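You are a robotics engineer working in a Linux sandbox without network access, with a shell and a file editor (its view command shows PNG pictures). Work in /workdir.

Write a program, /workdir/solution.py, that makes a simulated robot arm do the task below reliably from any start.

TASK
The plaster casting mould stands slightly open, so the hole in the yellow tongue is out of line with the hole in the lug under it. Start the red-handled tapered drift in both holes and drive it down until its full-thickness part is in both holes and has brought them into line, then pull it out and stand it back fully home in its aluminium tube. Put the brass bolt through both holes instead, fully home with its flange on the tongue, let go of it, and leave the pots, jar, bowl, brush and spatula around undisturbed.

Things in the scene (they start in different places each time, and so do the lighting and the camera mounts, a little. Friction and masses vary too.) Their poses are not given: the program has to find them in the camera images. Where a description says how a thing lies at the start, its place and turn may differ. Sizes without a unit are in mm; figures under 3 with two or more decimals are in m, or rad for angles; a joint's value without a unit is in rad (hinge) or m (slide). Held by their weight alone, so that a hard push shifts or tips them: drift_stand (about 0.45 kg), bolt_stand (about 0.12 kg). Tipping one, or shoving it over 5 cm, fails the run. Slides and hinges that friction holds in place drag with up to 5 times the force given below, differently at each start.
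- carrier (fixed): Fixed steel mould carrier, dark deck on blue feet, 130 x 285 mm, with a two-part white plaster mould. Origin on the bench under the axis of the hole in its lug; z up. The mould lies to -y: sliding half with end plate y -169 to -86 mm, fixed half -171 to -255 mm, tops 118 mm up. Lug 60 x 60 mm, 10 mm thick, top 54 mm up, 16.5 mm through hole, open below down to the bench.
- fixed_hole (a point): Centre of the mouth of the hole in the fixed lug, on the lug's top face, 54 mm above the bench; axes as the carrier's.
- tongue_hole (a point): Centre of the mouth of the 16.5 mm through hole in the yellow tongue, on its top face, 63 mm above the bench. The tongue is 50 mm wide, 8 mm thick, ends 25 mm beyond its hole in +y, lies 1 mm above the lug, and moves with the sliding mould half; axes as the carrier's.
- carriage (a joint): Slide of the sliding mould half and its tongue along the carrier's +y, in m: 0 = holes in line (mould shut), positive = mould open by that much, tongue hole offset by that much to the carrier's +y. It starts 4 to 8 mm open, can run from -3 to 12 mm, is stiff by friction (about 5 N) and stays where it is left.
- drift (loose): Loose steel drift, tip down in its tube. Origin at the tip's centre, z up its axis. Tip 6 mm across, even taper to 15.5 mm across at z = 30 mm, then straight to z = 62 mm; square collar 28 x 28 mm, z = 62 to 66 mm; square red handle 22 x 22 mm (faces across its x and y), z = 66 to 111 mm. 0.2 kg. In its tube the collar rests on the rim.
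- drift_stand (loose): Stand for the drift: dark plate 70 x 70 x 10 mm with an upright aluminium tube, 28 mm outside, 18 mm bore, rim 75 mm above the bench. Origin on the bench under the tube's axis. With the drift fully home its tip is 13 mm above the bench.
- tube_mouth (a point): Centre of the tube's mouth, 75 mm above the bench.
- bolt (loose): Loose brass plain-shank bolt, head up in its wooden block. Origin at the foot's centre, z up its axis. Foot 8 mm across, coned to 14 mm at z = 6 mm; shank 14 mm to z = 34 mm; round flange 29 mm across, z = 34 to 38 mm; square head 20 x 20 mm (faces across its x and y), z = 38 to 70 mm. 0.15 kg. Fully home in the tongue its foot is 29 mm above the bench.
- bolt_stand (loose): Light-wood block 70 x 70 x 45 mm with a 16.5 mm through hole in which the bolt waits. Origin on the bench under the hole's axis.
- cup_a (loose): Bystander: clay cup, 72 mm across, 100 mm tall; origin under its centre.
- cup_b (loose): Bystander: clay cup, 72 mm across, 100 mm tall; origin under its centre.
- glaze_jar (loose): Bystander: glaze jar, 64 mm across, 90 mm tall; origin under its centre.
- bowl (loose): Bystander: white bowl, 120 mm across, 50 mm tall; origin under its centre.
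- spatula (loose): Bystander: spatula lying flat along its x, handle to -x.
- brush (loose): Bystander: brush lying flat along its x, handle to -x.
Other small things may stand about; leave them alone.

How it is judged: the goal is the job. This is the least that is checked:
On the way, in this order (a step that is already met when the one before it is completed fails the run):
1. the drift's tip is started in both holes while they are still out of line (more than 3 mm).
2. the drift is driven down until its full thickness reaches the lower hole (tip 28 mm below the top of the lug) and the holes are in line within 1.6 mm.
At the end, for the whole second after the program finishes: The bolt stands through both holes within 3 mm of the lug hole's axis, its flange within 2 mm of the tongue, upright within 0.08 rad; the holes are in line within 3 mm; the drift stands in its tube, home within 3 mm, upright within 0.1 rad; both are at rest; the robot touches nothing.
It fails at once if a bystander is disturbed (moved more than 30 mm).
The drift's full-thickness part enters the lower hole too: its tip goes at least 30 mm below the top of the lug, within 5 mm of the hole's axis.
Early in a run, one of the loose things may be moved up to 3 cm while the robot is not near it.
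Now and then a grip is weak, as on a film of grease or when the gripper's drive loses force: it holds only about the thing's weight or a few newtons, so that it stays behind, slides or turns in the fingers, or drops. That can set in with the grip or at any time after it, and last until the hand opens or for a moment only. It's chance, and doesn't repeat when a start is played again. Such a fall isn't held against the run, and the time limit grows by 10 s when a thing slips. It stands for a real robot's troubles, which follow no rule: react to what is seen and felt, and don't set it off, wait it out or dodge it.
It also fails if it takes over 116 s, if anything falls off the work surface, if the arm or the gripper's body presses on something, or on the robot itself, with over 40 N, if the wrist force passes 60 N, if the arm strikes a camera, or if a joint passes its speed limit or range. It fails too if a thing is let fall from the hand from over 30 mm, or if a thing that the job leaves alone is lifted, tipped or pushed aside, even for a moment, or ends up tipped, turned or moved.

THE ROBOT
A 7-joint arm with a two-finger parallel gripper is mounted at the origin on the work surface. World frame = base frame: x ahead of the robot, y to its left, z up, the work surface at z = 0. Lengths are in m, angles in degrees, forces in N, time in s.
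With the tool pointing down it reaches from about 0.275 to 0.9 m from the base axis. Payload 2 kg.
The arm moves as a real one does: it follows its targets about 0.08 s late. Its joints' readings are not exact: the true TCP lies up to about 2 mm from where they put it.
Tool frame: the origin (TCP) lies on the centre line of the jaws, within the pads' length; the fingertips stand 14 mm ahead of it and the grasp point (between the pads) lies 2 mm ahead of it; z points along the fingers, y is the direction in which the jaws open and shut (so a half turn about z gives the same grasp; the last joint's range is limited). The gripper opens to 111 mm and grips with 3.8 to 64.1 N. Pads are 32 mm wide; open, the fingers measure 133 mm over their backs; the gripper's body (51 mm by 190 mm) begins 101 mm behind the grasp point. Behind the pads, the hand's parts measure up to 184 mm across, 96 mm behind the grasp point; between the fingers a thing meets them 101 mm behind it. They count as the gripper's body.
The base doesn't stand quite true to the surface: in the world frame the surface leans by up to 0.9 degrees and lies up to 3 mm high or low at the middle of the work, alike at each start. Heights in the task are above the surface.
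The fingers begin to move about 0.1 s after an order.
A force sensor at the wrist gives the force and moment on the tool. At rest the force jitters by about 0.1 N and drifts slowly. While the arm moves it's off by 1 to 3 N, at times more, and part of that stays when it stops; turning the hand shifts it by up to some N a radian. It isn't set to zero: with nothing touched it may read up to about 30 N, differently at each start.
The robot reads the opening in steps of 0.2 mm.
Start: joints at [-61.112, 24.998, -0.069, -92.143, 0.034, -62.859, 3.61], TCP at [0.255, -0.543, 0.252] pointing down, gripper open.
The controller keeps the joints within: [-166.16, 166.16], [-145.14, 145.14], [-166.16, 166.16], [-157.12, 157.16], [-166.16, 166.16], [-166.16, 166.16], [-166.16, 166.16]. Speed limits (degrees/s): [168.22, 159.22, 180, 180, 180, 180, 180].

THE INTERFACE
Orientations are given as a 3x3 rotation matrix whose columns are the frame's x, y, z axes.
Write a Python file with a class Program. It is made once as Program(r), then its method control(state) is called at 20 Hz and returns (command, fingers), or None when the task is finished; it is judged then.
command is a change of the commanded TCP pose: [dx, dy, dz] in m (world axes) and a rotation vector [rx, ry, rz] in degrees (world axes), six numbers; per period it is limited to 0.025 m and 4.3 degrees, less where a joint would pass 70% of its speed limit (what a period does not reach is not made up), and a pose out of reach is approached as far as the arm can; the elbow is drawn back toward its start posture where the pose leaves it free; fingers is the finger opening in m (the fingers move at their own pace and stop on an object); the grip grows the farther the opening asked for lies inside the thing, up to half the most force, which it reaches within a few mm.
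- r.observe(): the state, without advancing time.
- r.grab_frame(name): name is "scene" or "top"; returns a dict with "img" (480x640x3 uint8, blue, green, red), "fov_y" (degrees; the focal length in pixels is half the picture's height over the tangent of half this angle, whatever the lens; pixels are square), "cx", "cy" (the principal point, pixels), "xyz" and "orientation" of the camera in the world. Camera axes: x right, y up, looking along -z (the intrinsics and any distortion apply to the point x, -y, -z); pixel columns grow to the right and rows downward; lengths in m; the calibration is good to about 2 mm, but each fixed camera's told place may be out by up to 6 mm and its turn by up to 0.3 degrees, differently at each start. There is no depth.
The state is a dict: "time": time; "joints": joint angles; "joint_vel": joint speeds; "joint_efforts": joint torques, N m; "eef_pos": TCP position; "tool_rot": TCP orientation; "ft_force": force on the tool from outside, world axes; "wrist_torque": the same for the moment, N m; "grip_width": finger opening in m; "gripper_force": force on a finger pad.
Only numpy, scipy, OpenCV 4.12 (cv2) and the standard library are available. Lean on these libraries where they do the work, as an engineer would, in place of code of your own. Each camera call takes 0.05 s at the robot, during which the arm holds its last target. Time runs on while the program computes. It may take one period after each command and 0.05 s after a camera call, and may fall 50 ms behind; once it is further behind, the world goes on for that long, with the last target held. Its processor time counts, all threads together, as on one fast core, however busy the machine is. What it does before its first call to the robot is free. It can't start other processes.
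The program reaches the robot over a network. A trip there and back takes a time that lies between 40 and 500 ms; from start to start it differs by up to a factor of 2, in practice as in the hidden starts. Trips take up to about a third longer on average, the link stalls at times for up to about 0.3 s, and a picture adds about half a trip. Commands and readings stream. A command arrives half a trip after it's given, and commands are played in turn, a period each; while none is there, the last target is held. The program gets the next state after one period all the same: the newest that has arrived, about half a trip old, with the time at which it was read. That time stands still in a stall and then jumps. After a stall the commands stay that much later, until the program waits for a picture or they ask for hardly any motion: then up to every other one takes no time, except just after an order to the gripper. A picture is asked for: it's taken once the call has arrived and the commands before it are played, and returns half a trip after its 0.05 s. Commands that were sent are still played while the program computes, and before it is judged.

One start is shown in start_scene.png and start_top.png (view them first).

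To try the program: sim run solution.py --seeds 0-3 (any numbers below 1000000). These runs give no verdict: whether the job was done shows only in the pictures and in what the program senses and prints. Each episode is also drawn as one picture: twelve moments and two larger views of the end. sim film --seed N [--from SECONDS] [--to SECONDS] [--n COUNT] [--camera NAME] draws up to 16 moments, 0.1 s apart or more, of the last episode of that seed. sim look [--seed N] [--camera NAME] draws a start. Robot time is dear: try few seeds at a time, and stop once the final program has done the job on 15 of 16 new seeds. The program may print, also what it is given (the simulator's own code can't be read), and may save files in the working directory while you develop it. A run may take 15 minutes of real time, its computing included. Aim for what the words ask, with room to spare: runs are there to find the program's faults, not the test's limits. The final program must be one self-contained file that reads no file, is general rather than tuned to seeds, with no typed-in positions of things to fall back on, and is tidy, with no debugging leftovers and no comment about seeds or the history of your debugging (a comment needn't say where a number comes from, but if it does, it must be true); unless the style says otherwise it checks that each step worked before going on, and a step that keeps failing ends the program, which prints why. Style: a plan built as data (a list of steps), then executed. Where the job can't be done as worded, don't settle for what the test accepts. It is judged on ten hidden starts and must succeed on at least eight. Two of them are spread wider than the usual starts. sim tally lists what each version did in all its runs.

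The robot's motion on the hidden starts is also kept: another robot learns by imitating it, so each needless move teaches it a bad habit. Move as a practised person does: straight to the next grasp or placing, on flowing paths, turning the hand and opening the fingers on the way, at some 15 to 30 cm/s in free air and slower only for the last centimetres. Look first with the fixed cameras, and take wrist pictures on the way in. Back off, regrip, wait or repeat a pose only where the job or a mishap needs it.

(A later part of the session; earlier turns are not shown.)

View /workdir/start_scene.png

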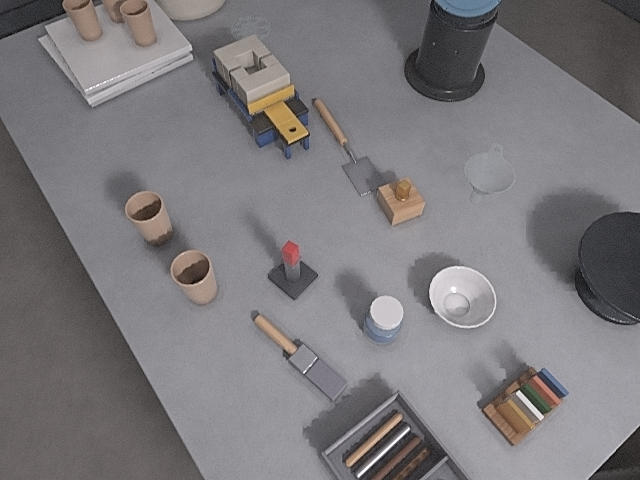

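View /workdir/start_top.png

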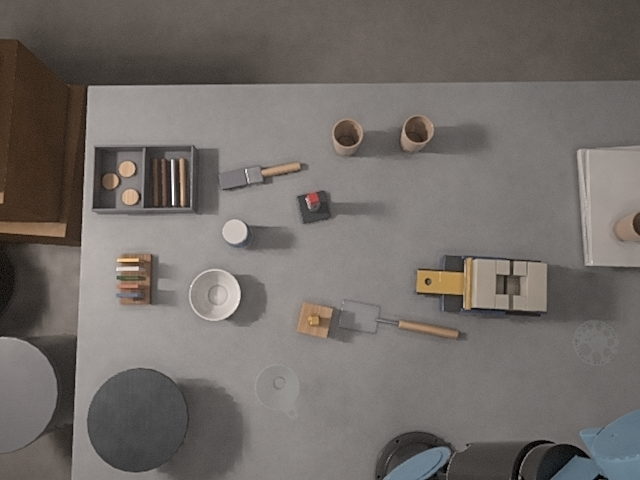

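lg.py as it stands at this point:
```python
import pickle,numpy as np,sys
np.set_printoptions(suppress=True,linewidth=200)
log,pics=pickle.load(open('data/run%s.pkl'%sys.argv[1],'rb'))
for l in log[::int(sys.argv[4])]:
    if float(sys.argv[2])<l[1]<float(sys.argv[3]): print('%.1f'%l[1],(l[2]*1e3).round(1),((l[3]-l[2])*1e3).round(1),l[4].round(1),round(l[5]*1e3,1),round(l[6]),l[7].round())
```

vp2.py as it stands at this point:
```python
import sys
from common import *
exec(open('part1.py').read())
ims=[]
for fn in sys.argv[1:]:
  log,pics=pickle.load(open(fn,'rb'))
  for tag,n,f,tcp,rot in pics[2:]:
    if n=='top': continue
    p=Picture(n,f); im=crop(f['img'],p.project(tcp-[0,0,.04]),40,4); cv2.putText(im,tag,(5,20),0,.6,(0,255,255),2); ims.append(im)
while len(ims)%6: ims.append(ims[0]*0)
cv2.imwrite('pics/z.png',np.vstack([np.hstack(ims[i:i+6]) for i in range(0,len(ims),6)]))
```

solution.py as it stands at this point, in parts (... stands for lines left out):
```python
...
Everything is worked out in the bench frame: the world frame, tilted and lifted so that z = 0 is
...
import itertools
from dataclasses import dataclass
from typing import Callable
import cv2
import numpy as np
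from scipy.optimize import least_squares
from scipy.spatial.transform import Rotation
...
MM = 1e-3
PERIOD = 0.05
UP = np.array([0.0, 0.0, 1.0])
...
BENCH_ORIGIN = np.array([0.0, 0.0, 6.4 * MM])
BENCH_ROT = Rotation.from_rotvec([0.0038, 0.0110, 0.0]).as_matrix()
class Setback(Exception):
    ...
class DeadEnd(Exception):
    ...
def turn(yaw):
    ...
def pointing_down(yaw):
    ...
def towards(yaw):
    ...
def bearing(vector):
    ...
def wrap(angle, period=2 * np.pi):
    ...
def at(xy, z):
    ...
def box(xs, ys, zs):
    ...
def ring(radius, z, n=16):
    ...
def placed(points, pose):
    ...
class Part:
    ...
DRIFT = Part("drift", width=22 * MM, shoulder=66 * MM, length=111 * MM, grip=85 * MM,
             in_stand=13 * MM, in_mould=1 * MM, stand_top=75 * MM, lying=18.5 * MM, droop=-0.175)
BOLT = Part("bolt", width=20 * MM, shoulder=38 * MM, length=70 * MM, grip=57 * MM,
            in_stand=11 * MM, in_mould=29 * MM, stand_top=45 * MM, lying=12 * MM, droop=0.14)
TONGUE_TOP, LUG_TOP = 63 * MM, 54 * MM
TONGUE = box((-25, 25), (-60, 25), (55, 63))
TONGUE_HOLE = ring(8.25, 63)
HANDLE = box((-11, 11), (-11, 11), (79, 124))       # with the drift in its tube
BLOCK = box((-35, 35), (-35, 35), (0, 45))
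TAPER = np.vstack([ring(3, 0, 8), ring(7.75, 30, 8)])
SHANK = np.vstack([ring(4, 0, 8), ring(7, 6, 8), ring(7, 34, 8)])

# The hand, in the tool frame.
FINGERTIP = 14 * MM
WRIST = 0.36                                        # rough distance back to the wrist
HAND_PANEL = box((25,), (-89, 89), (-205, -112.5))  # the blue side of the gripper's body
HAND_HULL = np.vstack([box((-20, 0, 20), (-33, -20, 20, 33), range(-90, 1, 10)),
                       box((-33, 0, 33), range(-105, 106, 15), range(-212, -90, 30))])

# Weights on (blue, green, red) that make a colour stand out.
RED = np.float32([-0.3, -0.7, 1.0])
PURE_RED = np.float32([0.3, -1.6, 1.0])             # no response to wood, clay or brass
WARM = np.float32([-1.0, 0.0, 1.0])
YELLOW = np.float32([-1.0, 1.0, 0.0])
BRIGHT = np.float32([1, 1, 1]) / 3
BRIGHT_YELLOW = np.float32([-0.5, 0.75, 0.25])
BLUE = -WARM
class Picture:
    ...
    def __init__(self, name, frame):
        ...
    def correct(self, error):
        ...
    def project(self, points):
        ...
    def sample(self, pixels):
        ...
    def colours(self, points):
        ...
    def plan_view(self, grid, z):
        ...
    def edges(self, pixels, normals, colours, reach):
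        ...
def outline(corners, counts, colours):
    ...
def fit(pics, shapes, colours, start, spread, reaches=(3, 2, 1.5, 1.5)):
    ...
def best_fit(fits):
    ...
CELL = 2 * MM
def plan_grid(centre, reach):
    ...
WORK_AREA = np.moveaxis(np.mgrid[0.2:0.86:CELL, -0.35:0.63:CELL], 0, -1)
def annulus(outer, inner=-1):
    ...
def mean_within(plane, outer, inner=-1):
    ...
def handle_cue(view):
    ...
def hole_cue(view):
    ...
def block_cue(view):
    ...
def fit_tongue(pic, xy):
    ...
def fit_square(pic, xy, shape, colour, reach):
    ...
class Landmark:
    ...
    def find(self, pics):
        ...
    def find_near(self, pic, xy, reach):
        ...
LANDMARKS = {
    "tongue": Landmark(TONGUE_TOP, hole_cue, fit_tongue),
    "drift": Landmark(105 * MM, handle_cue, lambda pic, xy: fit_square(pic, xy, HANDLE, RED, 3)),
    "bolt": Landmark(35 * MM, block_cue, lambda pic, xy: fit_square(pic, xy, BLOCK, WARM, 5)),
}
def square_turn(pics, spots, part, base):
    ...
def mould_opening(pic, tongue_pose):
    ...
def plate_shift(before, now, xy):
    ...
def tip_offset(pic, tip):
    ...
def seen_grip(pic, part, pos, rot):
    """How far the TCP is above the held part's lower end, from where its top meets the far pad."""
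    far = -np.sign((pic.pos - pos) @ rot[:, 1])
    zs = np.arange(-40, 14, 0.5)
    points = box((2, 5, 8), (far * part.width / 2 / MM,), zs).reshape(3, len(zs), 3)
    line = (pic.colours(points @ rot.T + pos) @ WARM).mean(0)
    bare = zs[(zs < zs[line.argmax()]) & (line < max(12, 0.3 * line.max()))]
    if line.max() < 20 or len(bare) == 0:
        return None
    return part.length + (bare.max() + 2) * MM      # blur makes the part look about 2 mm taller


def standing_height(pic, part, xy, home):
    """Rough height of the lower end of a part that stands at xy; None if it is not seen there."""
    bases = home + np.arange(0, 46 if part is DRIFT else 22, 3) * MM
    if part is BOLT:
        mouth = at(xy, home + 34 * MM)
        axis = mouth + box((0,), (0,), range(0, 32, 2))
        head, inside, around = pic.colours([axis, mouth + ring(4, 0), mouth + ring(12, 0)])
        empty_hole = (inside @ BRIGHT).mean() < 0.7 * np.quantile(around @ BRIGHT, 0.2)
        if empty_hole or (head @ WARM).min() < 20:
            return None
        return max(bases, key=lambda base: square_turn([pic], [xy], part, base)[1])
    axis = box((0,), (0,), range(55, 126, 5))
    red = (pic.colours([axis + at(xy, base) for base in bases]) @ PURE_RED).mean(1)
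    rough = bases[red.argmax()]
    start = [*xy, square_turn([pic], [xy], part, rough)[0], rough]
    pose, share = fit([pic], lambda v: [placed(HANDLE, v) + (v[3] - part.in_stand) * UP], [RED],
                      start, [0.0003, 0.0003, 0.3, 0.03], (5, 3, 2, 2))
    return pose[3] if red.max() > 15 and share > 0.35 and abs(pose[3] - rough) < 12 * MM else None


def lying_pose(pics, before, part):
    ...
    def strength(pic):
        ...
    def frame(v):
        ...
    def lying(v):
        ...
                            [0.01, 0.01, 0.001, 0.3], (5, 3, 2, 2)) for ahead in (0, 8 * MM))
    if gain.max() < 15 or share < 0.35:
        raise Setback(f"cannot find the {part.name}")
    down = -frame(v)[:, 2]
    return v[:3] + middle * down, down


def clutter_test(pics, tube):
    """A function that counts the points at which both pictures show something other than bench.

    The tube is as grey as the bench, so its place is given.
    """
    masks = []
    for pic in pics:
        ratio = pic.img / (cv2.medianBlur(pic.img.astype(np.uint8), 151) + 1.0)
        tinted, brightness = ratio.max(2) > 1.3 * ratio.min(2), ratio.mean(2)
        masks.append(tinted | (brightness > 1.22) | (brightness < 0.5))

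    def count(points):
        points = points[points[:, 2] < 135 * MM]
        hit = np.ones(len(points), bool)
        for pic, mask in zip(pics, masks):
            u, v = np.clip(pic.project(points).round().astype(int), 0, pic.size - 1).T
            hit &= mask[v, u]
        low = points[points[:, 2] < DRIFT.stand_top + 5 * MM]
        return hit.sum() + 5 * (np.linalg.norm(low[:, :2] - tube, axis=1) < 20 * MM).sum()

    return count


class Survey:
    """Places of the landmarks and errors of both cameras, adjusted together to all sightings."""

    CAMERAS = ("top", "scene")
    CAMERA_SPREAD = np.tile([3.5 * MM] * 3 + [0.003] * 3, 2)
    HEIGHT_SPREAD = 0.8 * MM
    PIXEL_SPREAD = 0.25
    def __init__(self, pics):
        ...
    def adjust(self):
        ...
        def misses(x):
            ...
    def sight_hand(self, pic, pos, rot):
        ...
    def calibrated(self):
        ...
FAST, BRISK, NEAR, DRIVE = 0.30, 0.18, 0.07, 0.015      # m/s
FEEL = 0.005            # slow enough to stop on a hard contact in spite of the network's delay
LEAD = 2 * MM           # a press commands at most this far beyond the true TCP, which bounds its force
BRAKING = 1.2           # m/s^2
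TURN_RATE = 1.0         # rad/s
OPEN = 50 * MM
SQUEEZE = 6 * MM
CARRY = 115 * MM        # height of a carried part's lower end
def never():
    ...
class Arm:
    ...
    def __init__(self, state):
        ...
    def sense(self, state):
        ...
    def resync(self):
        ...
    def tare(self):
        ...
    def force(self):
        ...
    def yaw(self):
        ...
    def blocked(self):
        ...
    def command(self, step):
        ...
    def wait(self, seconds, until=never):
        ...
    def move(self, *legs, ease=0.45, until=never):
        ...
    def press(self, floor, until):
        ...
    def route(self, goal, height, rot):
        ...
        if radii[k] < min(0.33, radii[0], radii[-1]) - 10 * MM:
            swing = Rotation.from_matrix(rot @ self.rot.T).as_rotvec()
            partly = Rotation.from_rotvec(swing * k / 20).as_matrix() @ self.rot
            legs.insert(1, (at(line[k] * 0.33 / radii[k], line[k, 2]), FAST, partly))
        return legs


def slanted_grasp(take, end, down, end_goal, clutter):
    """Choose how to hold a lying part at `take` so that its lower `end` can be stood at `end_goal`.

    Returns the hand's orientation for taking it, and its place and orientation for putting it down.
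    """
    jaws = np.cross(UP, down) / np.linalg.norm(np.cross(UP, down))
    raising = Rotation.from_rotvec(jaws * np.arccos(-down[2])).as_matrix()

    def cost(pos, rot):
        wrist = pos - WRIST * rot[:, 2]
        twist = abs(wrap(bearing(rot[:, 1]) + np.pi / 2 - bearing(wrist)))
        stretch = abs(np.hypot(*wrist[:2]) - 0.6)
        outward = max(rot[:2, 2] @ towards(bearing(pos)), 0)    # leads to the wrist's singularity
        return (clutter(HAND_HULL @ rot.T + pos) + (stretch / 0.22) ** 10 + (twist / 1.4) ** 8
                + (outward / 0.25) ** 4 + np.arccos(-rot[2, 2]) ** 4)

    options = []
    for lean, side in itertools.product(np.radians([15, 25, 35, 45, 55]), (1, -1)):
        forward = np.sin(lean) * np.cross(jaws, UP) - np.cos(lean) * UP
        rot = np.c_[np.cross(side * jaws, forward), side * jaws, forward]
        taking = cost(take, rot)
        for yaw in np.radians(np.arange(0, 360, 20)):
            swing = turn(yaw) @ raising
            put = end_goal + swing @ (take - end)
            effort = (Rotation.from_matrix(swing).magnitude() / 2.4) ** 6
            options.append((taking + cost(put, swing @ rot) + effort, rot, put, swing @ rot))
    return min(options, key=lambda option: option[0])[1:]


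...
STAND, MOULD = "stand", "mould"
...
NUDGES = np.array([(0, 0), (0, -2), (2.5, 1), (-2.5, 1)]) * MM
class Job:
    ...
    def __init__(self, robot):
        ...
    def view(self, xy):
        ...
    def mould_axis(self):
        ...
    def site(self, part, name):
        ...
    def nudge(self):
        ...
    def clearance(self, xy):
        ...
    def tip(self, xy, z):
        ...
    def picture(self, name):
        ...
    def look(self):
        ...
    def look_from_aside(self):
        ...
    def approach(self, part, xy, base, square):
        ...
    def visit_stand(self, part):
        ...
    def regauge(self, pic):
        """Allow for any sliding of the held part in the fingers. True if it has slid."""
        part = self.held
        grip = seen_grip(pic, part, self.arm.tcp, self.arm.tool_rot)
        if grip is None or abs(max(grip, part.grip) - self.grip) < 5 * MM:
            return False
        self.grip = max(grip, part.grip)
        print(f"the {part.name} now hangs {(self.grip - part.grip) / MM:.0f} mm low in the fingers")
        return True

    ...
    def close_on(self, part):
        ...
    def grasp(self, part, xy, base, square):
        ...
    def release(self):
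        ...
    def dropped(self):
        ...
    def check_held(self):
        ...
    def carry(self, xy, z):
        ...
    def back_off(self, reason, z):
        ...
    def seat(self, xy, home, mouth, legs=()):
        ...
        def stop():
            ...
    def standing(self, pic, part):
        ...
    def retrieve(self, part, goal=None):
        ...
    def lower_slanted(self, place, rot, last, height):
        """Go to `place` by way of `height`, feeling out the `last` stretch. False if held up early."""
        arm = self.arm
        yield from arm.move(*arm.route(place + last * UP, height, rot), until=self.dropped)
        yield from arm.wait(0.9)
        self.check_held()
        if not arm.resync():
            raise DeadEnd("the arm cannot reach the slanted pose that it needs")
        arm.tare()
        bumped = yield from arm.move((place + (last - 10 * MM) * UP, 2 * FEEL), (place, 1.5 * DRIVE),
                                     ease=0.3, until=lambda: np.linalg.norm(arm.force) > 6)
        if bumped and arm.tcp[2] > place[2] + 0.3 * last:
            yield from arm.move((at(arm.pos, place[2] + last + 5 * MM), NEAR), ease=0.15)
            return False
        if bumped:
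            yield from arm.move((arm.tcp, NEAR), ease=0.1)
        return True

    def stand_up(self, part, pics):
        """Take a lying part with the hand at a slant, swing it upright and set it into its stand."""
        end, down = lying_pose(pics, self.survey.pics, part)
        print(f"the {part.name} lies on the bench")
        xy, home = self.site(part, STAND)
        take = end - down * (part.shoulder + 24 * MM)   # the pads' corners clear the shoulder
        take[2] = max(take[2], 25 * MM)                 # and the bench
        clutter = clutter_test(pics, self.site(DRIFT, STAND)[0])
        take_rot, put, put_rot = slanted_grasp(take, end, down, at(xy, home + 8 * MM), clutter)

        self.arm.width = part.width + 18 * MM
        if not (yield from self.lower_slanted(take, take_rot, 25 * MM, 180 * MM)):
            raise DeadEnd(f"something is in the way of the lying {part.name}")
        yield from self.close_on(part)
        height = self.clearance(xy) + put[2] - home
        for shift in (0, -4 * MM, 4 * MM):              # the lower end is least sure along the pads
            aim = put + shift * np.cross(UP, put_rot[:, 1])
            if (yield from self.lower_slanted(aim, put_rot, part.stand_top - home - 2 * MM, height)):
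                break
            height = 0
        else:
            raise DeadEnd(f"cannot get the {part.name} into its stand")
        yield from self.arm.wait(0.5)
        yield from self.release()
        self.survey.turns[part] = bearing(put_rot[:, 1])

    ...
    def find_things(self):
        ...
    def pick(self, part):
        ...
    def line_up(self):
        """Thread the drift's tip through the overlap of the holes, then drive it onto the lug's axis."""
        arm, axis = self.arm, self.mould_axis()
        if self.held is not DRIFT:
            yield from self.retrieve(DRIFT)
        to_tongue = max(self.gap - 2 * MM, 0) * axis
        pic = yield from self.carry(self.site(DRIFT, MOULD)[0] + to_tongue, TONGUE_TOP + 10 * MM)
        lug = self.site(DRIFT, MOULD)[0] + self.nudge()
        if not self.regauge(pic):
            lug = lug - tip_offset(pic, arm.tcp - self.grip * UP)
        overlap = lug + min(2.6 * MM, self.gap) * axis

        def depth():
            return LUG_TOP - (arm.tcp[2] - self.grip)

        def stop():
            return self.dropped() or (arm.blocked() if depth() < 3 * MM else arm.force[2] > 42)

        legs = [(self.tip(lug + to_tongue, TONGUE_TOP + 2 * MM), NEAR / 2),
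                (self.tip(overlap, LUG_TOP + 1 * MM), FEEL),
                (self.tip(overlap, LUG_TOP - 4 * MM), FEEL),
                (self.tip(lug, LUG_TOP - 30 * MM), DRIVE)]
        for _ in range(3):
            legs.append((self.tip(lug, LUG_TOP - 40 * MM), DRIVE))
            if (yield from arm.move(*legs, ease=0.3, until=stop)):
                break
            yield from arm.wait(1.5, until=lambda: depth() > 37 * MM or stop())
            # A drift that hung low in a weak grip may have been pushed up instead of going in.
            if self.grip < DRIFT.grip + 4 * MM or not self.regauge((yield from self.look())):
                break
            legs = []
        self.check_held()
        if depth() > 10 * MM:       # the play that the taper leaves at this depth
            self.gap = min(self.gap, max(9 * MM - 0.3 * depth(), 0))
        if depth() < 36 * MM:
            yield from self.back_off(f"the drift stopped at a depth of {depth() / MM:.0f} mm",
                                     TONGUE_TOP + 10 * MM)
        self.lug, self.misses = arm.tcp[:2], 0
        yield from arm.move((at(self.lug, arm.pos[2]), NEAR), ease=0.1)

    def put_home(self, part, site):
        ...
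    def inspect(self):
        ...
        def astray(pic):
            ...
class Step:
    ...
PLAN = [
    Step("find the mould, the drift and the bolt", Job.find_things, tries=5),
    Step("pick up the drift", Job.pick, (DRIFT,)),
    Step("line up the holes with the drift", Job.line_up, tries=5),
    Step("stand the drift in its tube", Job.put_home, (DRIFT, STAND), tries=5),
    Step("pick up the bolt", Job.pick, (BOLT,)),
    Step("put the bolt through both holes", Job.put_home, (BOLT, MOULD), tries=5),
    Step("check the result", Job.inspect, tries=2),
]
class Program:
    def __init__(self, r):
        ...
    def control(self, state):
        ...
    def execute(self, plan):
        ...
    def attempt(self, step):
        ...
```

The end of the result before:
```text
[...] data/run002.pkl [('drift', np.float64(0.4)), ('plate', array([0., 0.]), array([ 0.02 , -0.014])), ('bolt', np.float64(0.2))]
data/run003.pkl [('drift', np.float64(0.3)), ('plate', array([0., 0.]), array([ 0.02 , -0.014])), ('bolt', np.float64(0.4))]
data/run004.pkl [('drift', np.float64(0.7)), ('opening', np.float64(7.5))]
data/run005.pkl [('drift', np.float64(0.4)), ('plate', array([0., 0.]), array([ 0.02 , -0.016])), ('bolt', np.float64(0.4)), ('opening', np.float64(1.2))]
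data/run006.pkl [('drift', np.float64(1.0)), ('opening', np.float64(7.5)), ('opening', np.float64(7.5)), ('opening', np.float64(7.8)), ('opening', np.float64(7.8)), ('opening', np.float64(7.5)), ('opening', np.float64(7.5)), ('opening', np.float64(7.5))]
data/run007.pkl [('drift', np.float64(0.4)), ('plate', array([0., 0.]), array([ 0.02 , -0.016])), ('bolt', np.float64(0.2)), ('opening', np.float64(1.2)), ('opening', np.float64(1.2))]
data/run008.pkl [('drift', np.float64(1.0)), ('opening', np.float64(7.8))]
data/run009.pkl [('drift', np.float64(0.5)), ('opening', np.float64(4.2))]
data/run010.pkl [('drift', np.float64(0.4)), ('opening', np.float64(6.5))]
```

```bash
cd /workdir; cat > hook.py <<'E'


import pickle, glob
_LOG, _PICS, _S = [], [], {'step': '', 'n': 0, 'fired': set()}
_att = Program.attempt
def _attempt(self, step):
    _S['step'] = step.name
    return (yield from _att(self, step))
Program.attempt = _attempt
_pic = Job.picture
def _picture(self, n):
    r = self.robot
    class R:
        observe = staticmethod(r.observe)
        @staticmethod
        def grab_frame(n): _S['f'] = r.grab_frame(n); return _S['f']
    self.robot = R; p = _pic(self, n); self.robot = r
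    _PICS.append((_S['step'], n, _S['f'], self.arm.tcp, self.arm.tool_rot)); return p
Job.picture = _picture
_ctl = Program.control
def _control(self, state):
    c = _ctl(self, state); j = self.job; a = j.arm
    _LOG.append((_S['step'], a.time, a.tcp, a.pos, a.force, a.opening, state['gripper_force'], state['joints'], a.width))
    if c is None:
        fn = 'data/run%03d.pkl' % len(glob.glob('data/run*')); pickle.dump((_LOG, _PICS), open(fn, 'wb')); print(fn); return c
    for i, f in enumerate(INJ):
        if i not in _S['fired'] and j.survey and f(_S['step'], j, a): _S['fired'].add(i); _S['n'] = 14; print('  INJECT', i, a.time, a.pos.round(3))
    if _S['n'] > 0: _S['n'] -= 1; return c[0], max(c[1], 0.031)
    return c
Program.control = _control
E
cat solution.py hook.py > dev.py; cat >> dev.py <<'E'
def _moved(s,j,a):
    if not j.stands and a.time<2 and 'm' not in _S: _S['m']=1; j.stands[BOLT]=(j.survey.places['bolt']+[.022,.02],None)
INJ=[_moved,lambda s,j,a: s.startswith('stand') and j.held is DRIFT and a.pos[2]>.101,
     lambda s,j,a: s.startswith('put') and j.held is BOLT and np.linalg.norm(a.pos[:2]-j.lug)<.003 and a.pos[2]<.1185]
E
sim run dev.py --seeds 6
cat solution.py hook.py > dev.py; cat >> dev.py <<'E'
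INJ=[lambda s,j,a: j.held is BOLT and np.linalg.norm(a.pos[:2]-j.stands[BOLT][0])>.06]
E
sim run dev.py --seeds 8,9
```

```text
seed 6: ran (45.95 s, 0.38 s of it while the program computed)
  peaks (forces smoothed over 0.04 s; joint_speed as a share of its limit): {'wrist_N': 8.33, 'joint_speed': 0.28}
  printed:
    the drift now hangs 5 mm low in the fingers
      INJECT 1 17.5333 [ 0.643 -0.052  0.105]
    19.0 s, stand the drift in its tube: the drift slipped out of the fingers
    22.6 s, stand the drift in its tube: cannot find the drift
    27.6 s, stand the drift in its tube: the drift does not stand where it can be grasped
    36.0 s, stand the drift in its tube: the drift does not stand where it can be grasped
    44.4 s, stand the drift in its tube: the drift does not stand where it can be grasped
    stopping, could not stand the drift in its tube: it failed 5 times
    data/run011.pkl
seed 6 drawn, picture: /workdir/pics/film_27_6.png
1 run
seed 8: stopped at 34.28 s: the force at the wrist passed 60 N (34.28 s, 0.46 s of it while the program computed)
  peaks (forces smoothed over 0.04 s; joint_speed as a share of its limit): {'wrist_N': 60.61, 'joint_speed': 0.32}
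  printed:
      INJECT 0 25.05 [0.526 0.193 0.172]
    26.7 s, put the bolt through both holes: the bolt slipped out of the fingers
    the bolt lies on the bench
seed 9: ran (51.06 s, 0.44 s of it while the program computed)
  peaks (forces smoothed over 0.04 s; joint_speed as a share of its limit): {'wrist_N': 32.17, 'joint_speed': 0.4}
  printed:
      INJECT 0 25.4667 [0.521 0.277 0.202]
    27.6 s, put the bolt through both holes: the bolt slipped out of the fingers
    the bolt lies on the bench
    stopping, could not put the bolt through both holes: cannot get the bolt into its stand
    data/run012.pkl
seed 8 drawn, picture: /workdir/pics/film_29_8.png
seed 9 drawn, picture: /workdir/pics/film_29_9.png
2 run
```

```bash
cd /workdir; python3 lg.py 011 16 22 5; python3 vp2.py data/run011.pkl; cp pics/z.png pics/z2.png; sim film --seed 8 --from 29 --to 34.2 --n 6 --camera scene; sim film --seed 9 --from 32 --to 51 --n 9 --camera scene; python3 lg.py 012 34 52 8; ls -t pics | head -3
```

View /workdir/pics/z2.png

View /workdir/pics/film_29_8.png

View /workdir/pics/film_29_9.png

```text
16.1 [643.4 -51.8 113.9] [-0.6 -0.5 -9.4] [-0.1  5.7  5.1] 21.9 32 [  -3.   38.    2.  -92.   -1.  -51. -106.]
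16.4 [643.3 -52.  109.6] [-0.6 -0.3 -5.1] [0.3 5.1 3.9] 21.9 32 [  -3.   38.    2.  -92.   -1.  -50. -106.]
16.6 [643.3 -52.  106.1] [-0.5 -0.3 -1.6] [0.5 5.  3.2] 21.9 32 [  -3.   38.    2.  -93.   -1.  -50. -106.]
17.6 [643.3 -52.  105.2] [-0.  -0.   0.3] [1.3 5.  2.4] 21.9 32 [  -3.   38.    2.  -93.   -1.  -50. -107.]
17.8 [643.3 -52.  105.2] [ 0. -0. 27.] [1.3 4.9 2.5] 21.9 32 [  -3.   38.    2.  -93.   -1.  -50. -107.]
18.1 [642.5 -53.  105.4] [ 0.7  1.3 72.4] [ 0.4 -0.5  1.5] 29.0 0 [  -2.   38.    2.  -93.   -1.  -50. -107.]
18.3 [642.1 -53.5 131.4] [-9.5 30.9 73.1] [-0.8 -1.   1.2] 30.9 0 [  -2.   36.    2.  -91.   -1.  -53. -107.]
18.5 [643.7 -53.5 159.4] [-35.9  99.1  46.1] [0.5 0.6 3. ] 31.1 0 [  -3.   35.    2.  -90.   -1.  -56. -107.]
18.8 [635.7 -29.4 206.2] [-52.1 142.   -0.7] [ 0.5 -0.2  3.5] 18.5 0 [  -0.   31.    2.  -89.   -1.  -60. -103.]
19.1 [608.9  43.6 207.3] [-31.5  85.5  -1.8] [-1.4  0.   3.1] 16.0 0 [  7.  29.   1. -93.   0. -59. -93.]
19.3 [585.6 108.2 207.4] [-22.4  -5.   -1. ] [-0.8  1.   1.6] 16.0 0 [ 14.  27.   0. -95.   0. -58. -84.]
19.6 [577.1 132.9 207.4] [-47.2 -90.2   1.1] [-0.1  0.6  2.6] 19.4 0 [ 16.  27.  -0. -96.   1. -58. -80.]
19.8 [564.8 105.5 205. ] [ -68.9 -124.6    5.8] [0.7 1.1 1. ] 49.8 0 [ 15.  26.  -2. -98.   2. -57. -78.]
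20.1 [536.   52.7 208.6] [ -74.1 -133.7    4.3] [-0.2  2.4  3.4] 50.1 0 [  14.   24.   -6. -102.    3.  -55.  -72.]
20.3 [497.2 -17.3 211.4] [ -69.3 -125.6    3.8] [-2.3  2.5  1.9] 50.1 0 [  11.   21.  -11. -106.    5.  -54.  -65.]
20.5 [480.  -49.8 213.3] [ -86.1 -154.9    4.1] [-1.6  0.5  3.1] 50.1 0 [   9.   20.  -14. -108.    6.  -53.  -62.]
20.8 [ 451.  -100.2  213.5] [ -88.9 -162.4    5.9] [-2.3  1.   2.6] 50.1 0 [   6.   19.  -17. -110.    7.  -53.  -57.]
21.1 [ 416.3 -164.7  216.3] [ -63.3 -114.3    3.7] [-0.4  3.3  1.7] 50.1 0 [   0.   18.  -21. -111.    8.  -53.  -51.]
picture: /workdir/pics/part_5_8.png
picture: /workdir/pics/part_6_9.png
34.1 [425.5 161.2 103.7] [  0.1  -0.1 -53.6] [ 0.7 -0.3  3.1] 37.9 0 [  -3.   20.   12. -129.   44.  -27. -103.]
34.5 [424.3 160.6  51.3] [ 1.3  0.4 -1.3] [0.1 0.2 0.8] 37.9 0 [  -7.   27.   16. -131.   52.  -20. -113.]
34.9 [425.9 161.   51.3] [-0.3 -0.  -1.3] [0.6 0.1 2.2] 37.9 0 [  -7.   27.   16. -131.   52.  -20. -114.]
35.3 [425.6 160.9  50.5] [ 0.   0.1 -1.8] [-0.1  0.   0.1] 37.9 0 [  -6.   27.   15. -131.   53.  -20. -114.]
35.7 [425.6 161.   50.1] [ 0.  -0.  -5.3] [-0.3  0.1  0.1] 37.9 0 [  -6.   27.   15. -131.   53.  -20. -115.]
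36.1 [425.4 161.3  46.1] [ 0.2 -0.3 -5.4] [0.2 0.1 0.1] 37.9 0 [  -6.   28.   15. -131.   54.  -20. -116.]
36.5 [426.  160.6  42.8] [ -0.4   0.4 -10.3] [-0.5 -0.2  0.4] 37.9 0 [  -6.   29.   15. -131.   55.  -19. -117.]
36.9 [425.8 160.9  36.9] [ -0.2   0.1 -11.8] [0.1 0.1 0.4] 37.9 0 [  -7.   29.   15. -131.   56.  -19. -119.]
37.3 [425.5 160.9  27. ] [ 0.1  0.1 -2. ] [0.  0.1 0.5] 37.9 0 [  -8.   31.   16. -131.   58.  -17. -121.]
37.7 [425.3 161.   25.1] [0.3 0.1 0. ] [0.7 0.5 1. ] 19.8 32 [  -8.   31.   17. -131.   58.  -17. -122.]
38.1 [425.2 160.9  25.2] [ 0.4  0.2 43.7] [-0.1  0.1 -0.7] 19.8 20 [  -7.   31.   16. -131.   59.  -17. -122.]
38.5 [424.3 160.3  41.2] [ 1.3  0.7 97.9] [-1.  -0.5 -2. ] 19.8 32 [  -5.   29.   14. -130.   56.  -20. -118.]
38.9 [425.4 161.5 103.8] [ 6.4  8.6 79. ] [-0.5  0.2 -1.7] 19.8 32 [   1.   21.    7. -128.   47.  -28. -106.]
39.3 [426.1 162.3 174.3] [21.9 32.   8.7] [-0.8  0.3 -1.4] 19.8 32 [   5.   14.    2. -124.   38.  -38.  -92.]
39.7 [441.1 185.7 185.1] [23.1 32.6 -2.1] [ 0.6  1.3 -2. ] 19.8 32 [  10.   19.   -0. -114.   31.  -51.  -64.]
40.1 [456.8 207.8 184.9] [23.6 34.7 -1.9] [ 1.3  0.7 -1.1] 19.8 32 [  11.   27.   -0. -104.   30.  -63.  -44.]
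40.5 [473.9 232.8 184.5] [22.8 33.9 -1.6] [ 1.8  0.4 -2.5] 19.8 32 [  9.  34.   1. -95.  33. -75. -24.]
40.9 [488.2 253.8 184.2] [24.8 37.  -1.2] [ 1.8 -0.5 -1.9] 19.8 32 [  6.  40.   3. -89.  38. -82.  -8.]
41.3 [506.4 281.  183.7] [22.8 33.9 -0.9] [ 2.9 -0.3 -2.6] 19.8 32 [  2.  46.   6. -85.  45. -87.  13.]
41.7 [521.6 303.1 184.1] [ 13.7  20.9 -46. ] [ 3.5 -1.8 -3.4] 19.8 32 [ -1.  49.   8. -86.  52. -87.  28.]
42.1 [535.  322.6 170.6] [  0.3   1.4 -59.7] [ 2.6 -1.5 -2.7] 19.8 32 [ -4.  52.  11. -89.  59. -83.  40.]
42.5 [533.7 324.6 112.1] [ 1.5 -0.6 -1.2] [ 0.7 -1.4  5.6] 19.8 32 [ -6.  57.  14. -89.  57. -80.  38.]
42.9 [535.4 323.9 111.5] [-0.2  0.1 -0.5] [ 1.9 -0.3 -1.1] 19.8 32 [ -8.  57.  16. -89.  55. -78.  39.]
43.3 [535.2 324.  111.4] [ 0.1  0.  -2.7] [-0.1  0.2  0. ] 19.8 32 [ -9.  57.  18. -90.  54. -77.  39.]
43.7 [535.3 324.  111.4] [ 0.   0.  -6.7] [-0.1  0.4  0.8] 19.8 32 [-10.  57.  20. -90.  53. -76.  40.]
44.1 [535.2 324.6 111.3] [ 0.1 -0.6  4.6] [-0.7 -2.1 19.1] 19.8 32 [-11.  57.  22. -90.  52. -75.  41.]
44.5 [535.1 325.  111.5] [-1.1  2.4 -0.1] [ 0.  -1.2 12.7] 19.8 32 [-12.  57.  23. -90.  52. -75.  41.]
44.9 [535.3 324.6 115.6] [-1.5  3.2 -4.6] [ 1.1 -1.4 -1.9] 19.8 32 [-12.  57.  24. -91.  51. -74.  42.]
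45.3 [533.6 327.8 111.1] [ 0.2 -0.  -0.1] [ 0.5 -1.4 -2.2] 19.8 32 [-13.  57.  25. -91.  50. -73.  42.]
45.7 [533.7 327.6 111.4] [ 0.   0.1 -0.8] [-0.1 -0.2  0.3] 19.8 32 [-13.  57.  26. -91.  50. -72.  42.]
46.0 [533.8 327.6 111.6] [-0.   0.1 -4.9] [-0.1 -0.3  0.1] 19.8 32 [-14.  57.  27. -92.  50. -72.  43.]
46.5 [533.5 328.  109.9] [ 0.3 -0.3 -5.9] [-0.6  0.6  6.7] 19.8 32 [-14.  57.  27. -92.  49. -72.  43.]
46.9 [532.9 329.8 110.1] [ 1.2 -2.7  5.5] [-0.9 -0.5 27.3] 19.8 32 [-14.  58.  28. -92.  49. -72.  43.]
47.3 [533.8 327.2 114.7] [ 3.  -6.9 -3.7] [-0.1 -0.1  0.5] 19.8 32 [-15.  57.  28. -92.  49. -71.  43.]
47.7 [536.3 320.9 111.9] [ 0.5 -0.6 -0.9] [-1.   2.1  4.8] 19.8 32 [-15.  57.  28. -92.  48. -72.  44.]
48.1 [536.4 320.6 111.9] [ 0.3 -0.4 -1. ] [-2.1  1.8  6.5] 19.8 32 [-16.  57.  29. -92.  48. -72.  44.]
48.5 [536.8 320.5 111.9] [-0.  -0.2 -2.6] [-0.1  0.3 -0.1] 19.8 32 [-16.  57.  29. -92.  48. -72.  44.]
48.9 [536.9 320.4 111.8] [-0.2 -0.1 -6.5] [-0.2  0.2  0.2] 19.8 32 [-16.  57.  29. -92.  47. -71.  44.]
49.3 [536.3 321.6 111.7] [ 0.5 -1.3  4.3] [ 1.2 -0.7 18.5] 19.8 32 [-16.  58.  29. -92.  47. -71.  44.]
part_6_9.png
part_5_8.png
z2.png
```

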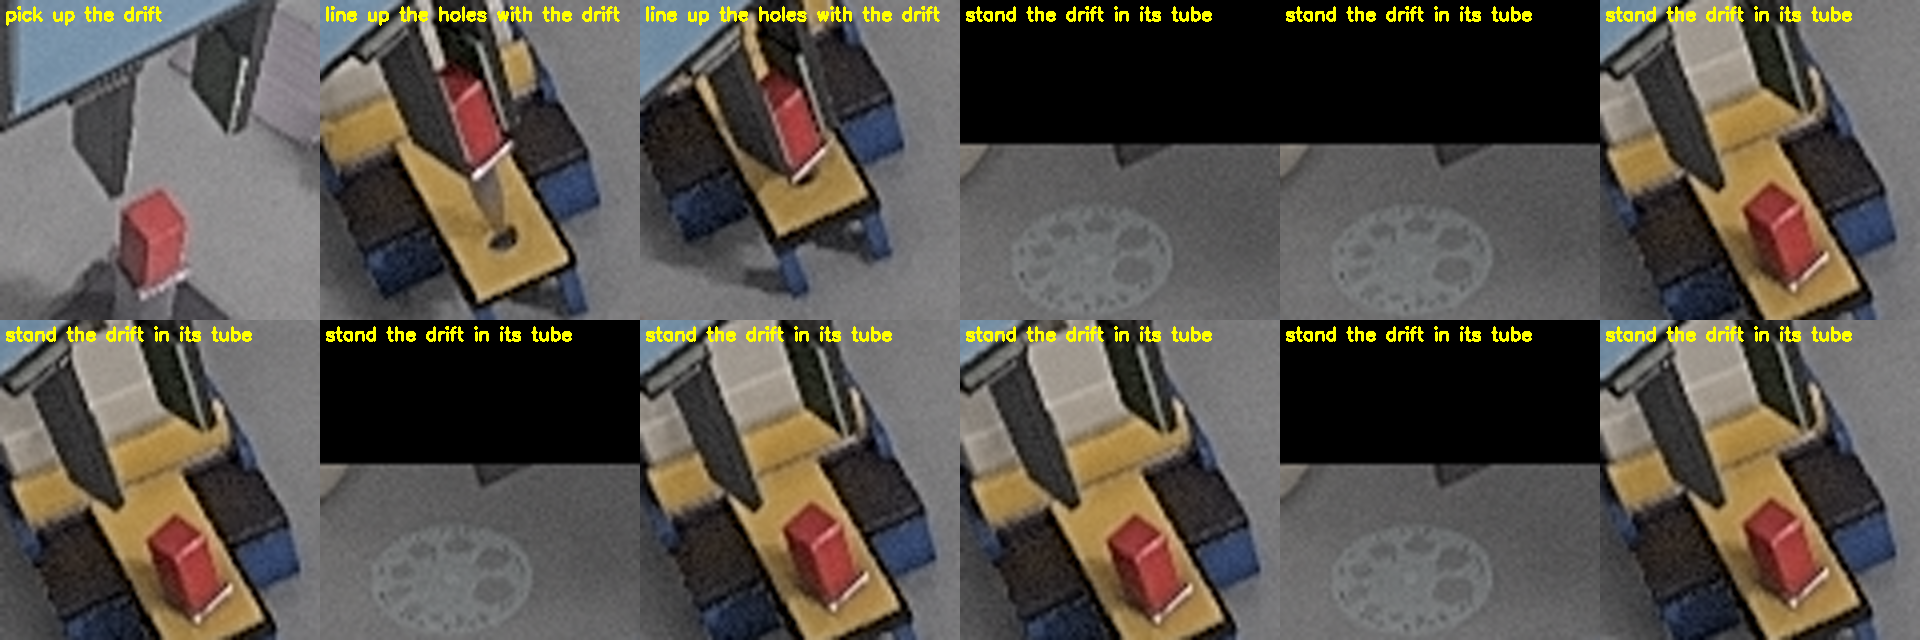

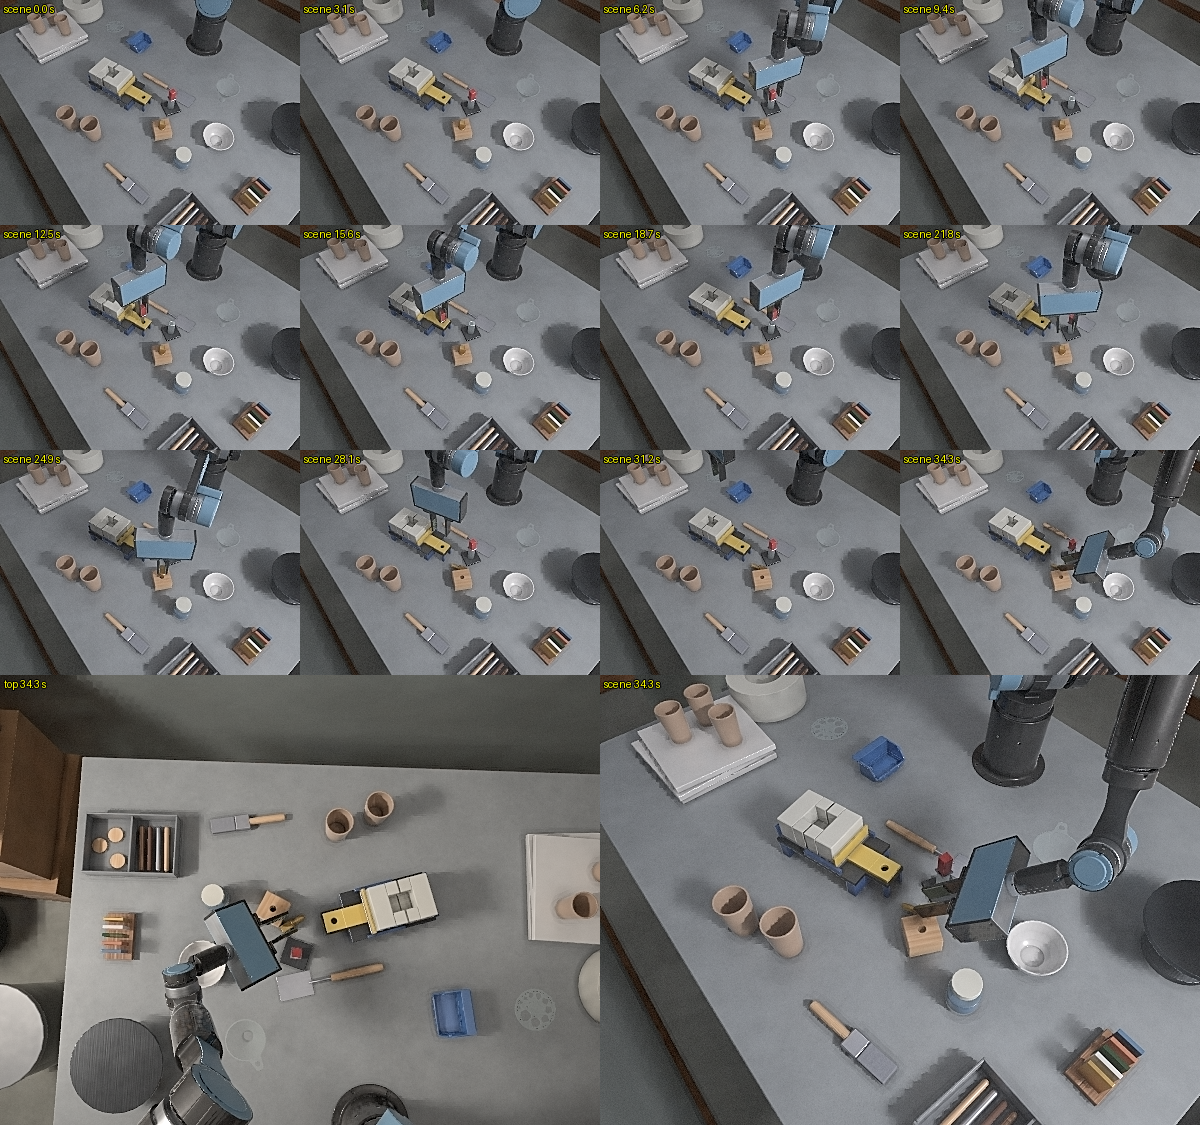

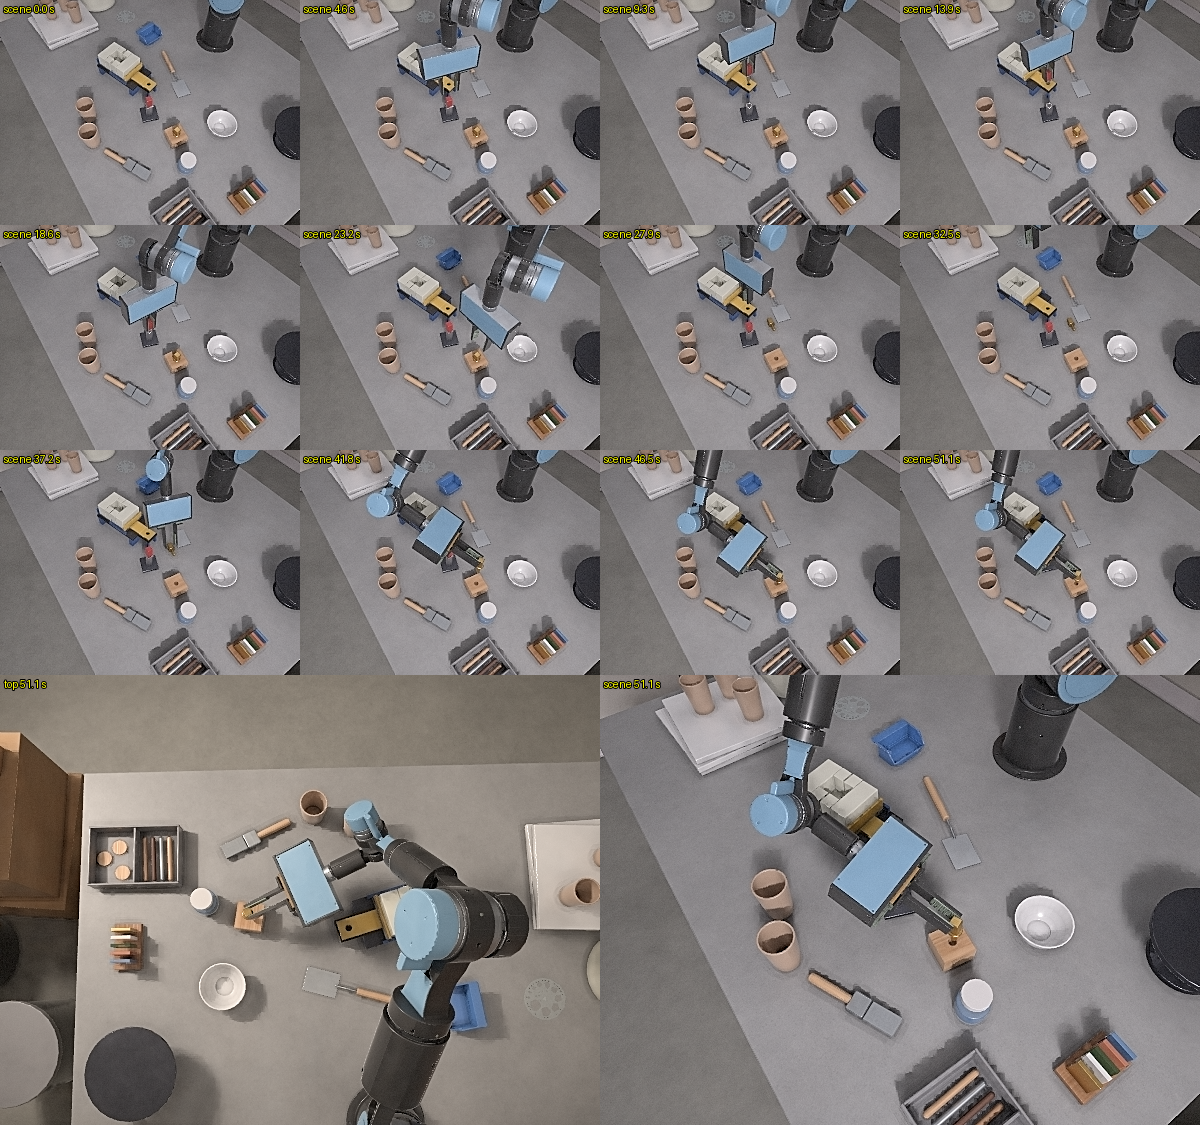

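```bash
cd /workdir; python3 - <<'E'
s=open('solution.py').read()
def rep(a,b):
    global s
    assert s.count(a)==1,(s.count(a),a); s=s.replace(a,b)
rep("(v[3] - part.in_stand) * UP], [RED],\n                      start, [0.0003, 0.0003, 0.3, 0.03]","(v[3] - part.in_stand) * UP], [PURE_RED],\n                      start, [0.0003, 0.0003, 0.3, 0.03]")
a=s.index("def clutter_test"); b=s.index("class Survey")
s=s[:a]+'''class Obstacles:
    """What the hand could run into: known posts (xy, radius, top), and what the pictures show."""

    def __init__(self, pics, posts):
        self.pics, self.posts, self.masks = pics, posts, []
        for pic in pics:
            ratio = pic.img / (cv2.medianBlur(pic.img.astype(np.uint8), 151) + 1.0)
            tinted, brightness = ratio.max(2) > 1.3 * ratio.min(2), ratio.mean(2)
            self.masks.append(tinted | (brightness > 1.22) | (brightness < 0.5))

    def room(self, pos, rot):
        """Least distance between the hand and a post."""
        hand = HAND_HULL @ rot.T + pos
        return min(np.maximum(np.linalg.norm(hand[:, :2] - xy, axis=1) - radius, hand[:, 2] - top).min()
                   for xy, radius, top in self.posts)

    def clutter(self, pos, rot):
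        """Number of low points of the hand at which both pictures show something other than bench."""
        hand = HAND_HULL @ rot.T + pos - 6 * MM * UP
        hit = hand[:, 2] < 125 * MM
        for pic, mask in zip(self.pics, self.masks):
            u, v = np.clip(pic.project(hand).round().astype(int), 0, pic.size - 1).T
            hit &= mask[v, u]
        return hit.sum()


'''+s[b:]
rep('''np.vstack([box((-20, 0, 20), (-33, -20, 20, 33), range(-90, 1, 10)),
                       box((-33, 0, 33), range(-105, 106, 15), range(-212, -90, 30))])''','''np.vstack([box((-16, 0, 16), (-28, -20, 20, 28), range(-90, 11, 10)),
                       box((-26, 26), range(-96, 97, 16), range(-208, -95, 16))])''')
rep("end_goal, clutter):","end_goal, obstacles):")
rep('''        return (clutter(HAND_HULL @ rot.T + pos) + (stretch / 0.22) ** 10 + (twist / 1.4) ** 8
                + (outward / 0.25) ** 4 + np.arccos(-rot[2, 2]) ** 4)
''','''        squeeze = max(10 * MM - obstacles.room(pos, rot), 0)
        return (3 * obstacles.clutter(pos, rot) + (squeeze / MM) ** 2 + (stretch / 0.22) ** 10
                + (twist / 1.4) ** 8 + (outward / 0.25) ** 4 + np.arccos(-rot[2, 2]) ** 4)
''')
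rep('''    return min(options, key=lambda option: option[0])[1:]
''','''    _, take_rot, put, put_rot = min(options, key=lambda option: option[0])
    if min(obstacles.room(take, take_rot), obstacles.room(put, put_rot)) < -3 * MM:
        raise DeadEnd("it lies where the hand has no room to stand it up")
    return take_rot, put, put_rot
''')
rep('''        xy, home = self.site(part, STAND)
        take =''','''        xy, home = self.site(part, STAND)
        block, share = LANDMARKS["bolt"].find_near(pics[0], self.site(BOLT, STAND)[0], 45 * MM)
        if part is BOLT and share > 0.45:               # the fall may have knocked the light block
            xy = block[:2]
            self.stands[BOLT] = xy, pics[1]
        other = BOLT if part is DRIFT else DRIFT
        obstacles = Obstacles(pics, [
            (self.site(other, STAND)[0], 17 * MM, other.in_stand + other.length),
            (self.site(DRIFT, STAND)[0], 14 * MM, DRIFT.stand_top),
            (self.site(BOLT, STAND)[0], 40 * MM, BOLT.stand_top),
            (self.site(part, MOULD)[0], 35 * MM, TONGUE_TOP)])
        take =''')
rep('''        clutter = clutter_test(pics, self.site(DRIFT, STAND)[0])
''','')
rep("home + 8 * MM), clutter)","home + 8 * MM), obstacles)")
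rep("take_rot, 25 * MM, 180 * MM","take_rot, 50 * MM, 180 * MM")
rep("if bumped and arm.tcp[2] > place[2] + 0.3 * last:","if bumped and arm.tcp[2] > place[2] + 10 * MM:")
rep("(bare.max() + 2) * MM      # blur makes the part look about 2 mm taller","(bare.max() + 1) * MM      # blur makes the part look a little taller")
rep("self.grip) < 5 * MM:","self.grip) < 6 * MM:")
rep('''            legs.append((self.tip(lug, LUG_TOP - 40 * MM), DRIVE))
''','''            doubt = min(self.grip - DRIFT.grip, 5 * MM)     # a slide is gauged only roughly
            legs.append((self.tip(lug, LUG_TOP - 40 * MM - doubt), DRIVE))
''')
rep("depth() > 37 * MM or stop()","depth() > 37 * MM + doubt or stop()")
rep("if self.grip < DRIFT.grip + 4 * MM or not","if doubt == 0 or not")
rep("the part that","the part that") if False else None
open('solution.py','w').write(s)
E
cat > t11.py <<'E'
exec(open('solution.py').read())
import pickle,glob,time
def replay(fn):
    log,pics=pickle.load(open(fn,'rb')); P=[Picture(n,f) for t,n,f,_,_ in pics]; sv=Survey(P[:2]); prev=None
    for p,(tag,n,f,tcp,rot) in list(zip(P,pics))[2:]:
        p.correct(sv.errors[n])
        if n=='scene' and (prev is None or prev.name!='top'): sv.sight_hand(p,tcp,rot); p.correct(sv.errors[n])
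        if n=='scene': yield sv,tag,p,prev,tcp,rot
        prev=p
if __name__=='__main__':
 for fn in sorted(glob.glob('data/run*'))[1:]:
    o=[];g=[]
    for sv,tag,p,prev,tcp,rot in replay(fn):
        L=sv.places['tongue']-sv.opening*towards(sv.carrier_yaw+np.pi/2)
        o.append([d and round(float(d)*1e3) for d in(standing_height(p,DRIFT,sv.places['drift'],.013),standing_height(p,DRIFT,L,.001))])
        for part in (DRIFT,BOLT):
          if prev and prev.name=='top' and rot[2,2]<-.99 and (part is BOLT)==('bolt' in tag):
            try:
                t0=time.time(); end,d=lying_pose([prev,p],sv.pics,part); take=end-d*(part.shoulder+.024); take[2]=.025; other=BOLT if part is DRIFT else DRIFT
                ob=Obstacles([prev,p],[(sv.places[other.name],.017,other.in_stand+other.length),(sv.places['drift'],.014,.075),(sv.places['bolt'],.04,.045),(L,.035,.063)])
                a,put,b=slanted_grasp(take,end,d,at(sv.places[part.name],part.in_stand+.008),ob)
                print('   ',part.name,np.degrees(np.arccos([-a[2,2],-b[2,2]])).round(),b[:,2].round(2),np.round([ob.room(take,a)*1e3,ob.room(put,b)*1e3,ob.clutter(take,a),ob.clutter(put,b)]),round(time.time()-t0,2))
            except Exception as e: print('   ',repr(e))
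    print(fn,o)
E
python3 t11.py
```

```text
data/run001.pkl [[14, None], [None, None], [None, None], [14, None], [15, None], [14, None]]
data/run002.pkl [[14, None], [None, None], [None, None], [12, None], [11, None], [11, None]]
data/run003.pkl [[13, None], [None, None], [None, None], [None, None], [13, None], [12, None]]
    drift [35. 45.] [ 0.15  0.69 -0.71] [31. 19.  0.  0.] 0.22
data/run004.pkl [[13, None], [None, None], [None, None], [None, None]]
    bolt [15. 83.] [ 0.55 -0.83 -0.12] [24. 17.  0. 15.] 0.21
data/run005.pkl [[13, None], [None, None], [None, None], [11, None], [11, None], [10, None]]
    drift [35. 45.] [ 0.11  0.7  -0.71] [29. 19.  0.  0.] 0.21
    drift [15. 65.] [ 0.21 -0.88 -0.42] [48. 18.  0.  0.] 0.23
    drift [15. 65.] [ 0.21 -0.88 -0.42] [48. 18.  0.  0.] 0.22
    drift [15. 65.] [-0.04  0.91 -0.42] [135.  18.   2.   0.] 0.21
    drift [15. 65.] [-0.04  0.91 -0.42] [135.  18.   2.   0.] 0.21
    drift [35. 45.] [-0.01  0.71 -0.71] [71. 19.  0.  0.] 0.19
    drift [35. 45.] [-0.    0.71 -0.71] [71. 19.  0.  0.] 0.2
data/run006.pkl [[12, None], [None, None], [None, None], [None, None], [None, None], [None, None], [None, None], [None, None], [None, None], [None, None], [None, None], [None, None], [None, None]]
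    bolt [15. 83.] [ 0.82 -0.55 -0.12] [ 3. 17. 12. 17.] 0.2
    bolt [25. 73.] [ 0.48 -0.83 -0.29] [58. 16.  0. 14.] 0.2
data/run007.pkl [[13, None], [14, None], [None, None], [None, None], [11, None], [10, None], [10, None], [11, None], [11, None], [10, None], [10, None], [10, None], [10, None]]
    drift [15. 65.] [-0.02  0.91 -0.42] [ 8. 18.  8.  4.] 0.21
data/run008.pkl [[12, None], [None, None], [None, None], [None, None]]
    drift [15. 65.] [ 0.04  0.91 -0.42] [-1. 18. 38.  0.] 0.19
data/run009.pkl [[13, None], [None, None], [None, None], [None, None], [12, None], [None, None]]
    drift [15. 65.] [ 0.47 -0.78 -0.42] [126.  18.   1.   0.] 0.2
data/run010.pkl [[14, None], [None, None], [None, None], [15, None], [None, None]]
    Setback('cannot find the drift')
    Setback('cannot find the drift')
    Setback('cannot find the drift')
    Setback('cannot find the drift')
data/run011.pkl [[10, None], [None, None], [None, 15], [None, -1], [None, -1], [None, -1], [None, -1], [None, -1], [None, -1], [None, -1], [None, -1], [None, -1]]
    bolt [25. 73.] [ 0.36 -0.89 -0.29] [26. 16.  4. 22.] 0.21
data/run012.pkl [[13, None], [None, None], [None, None], [12, None], [12, None], [12, None], [11, None]]
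```

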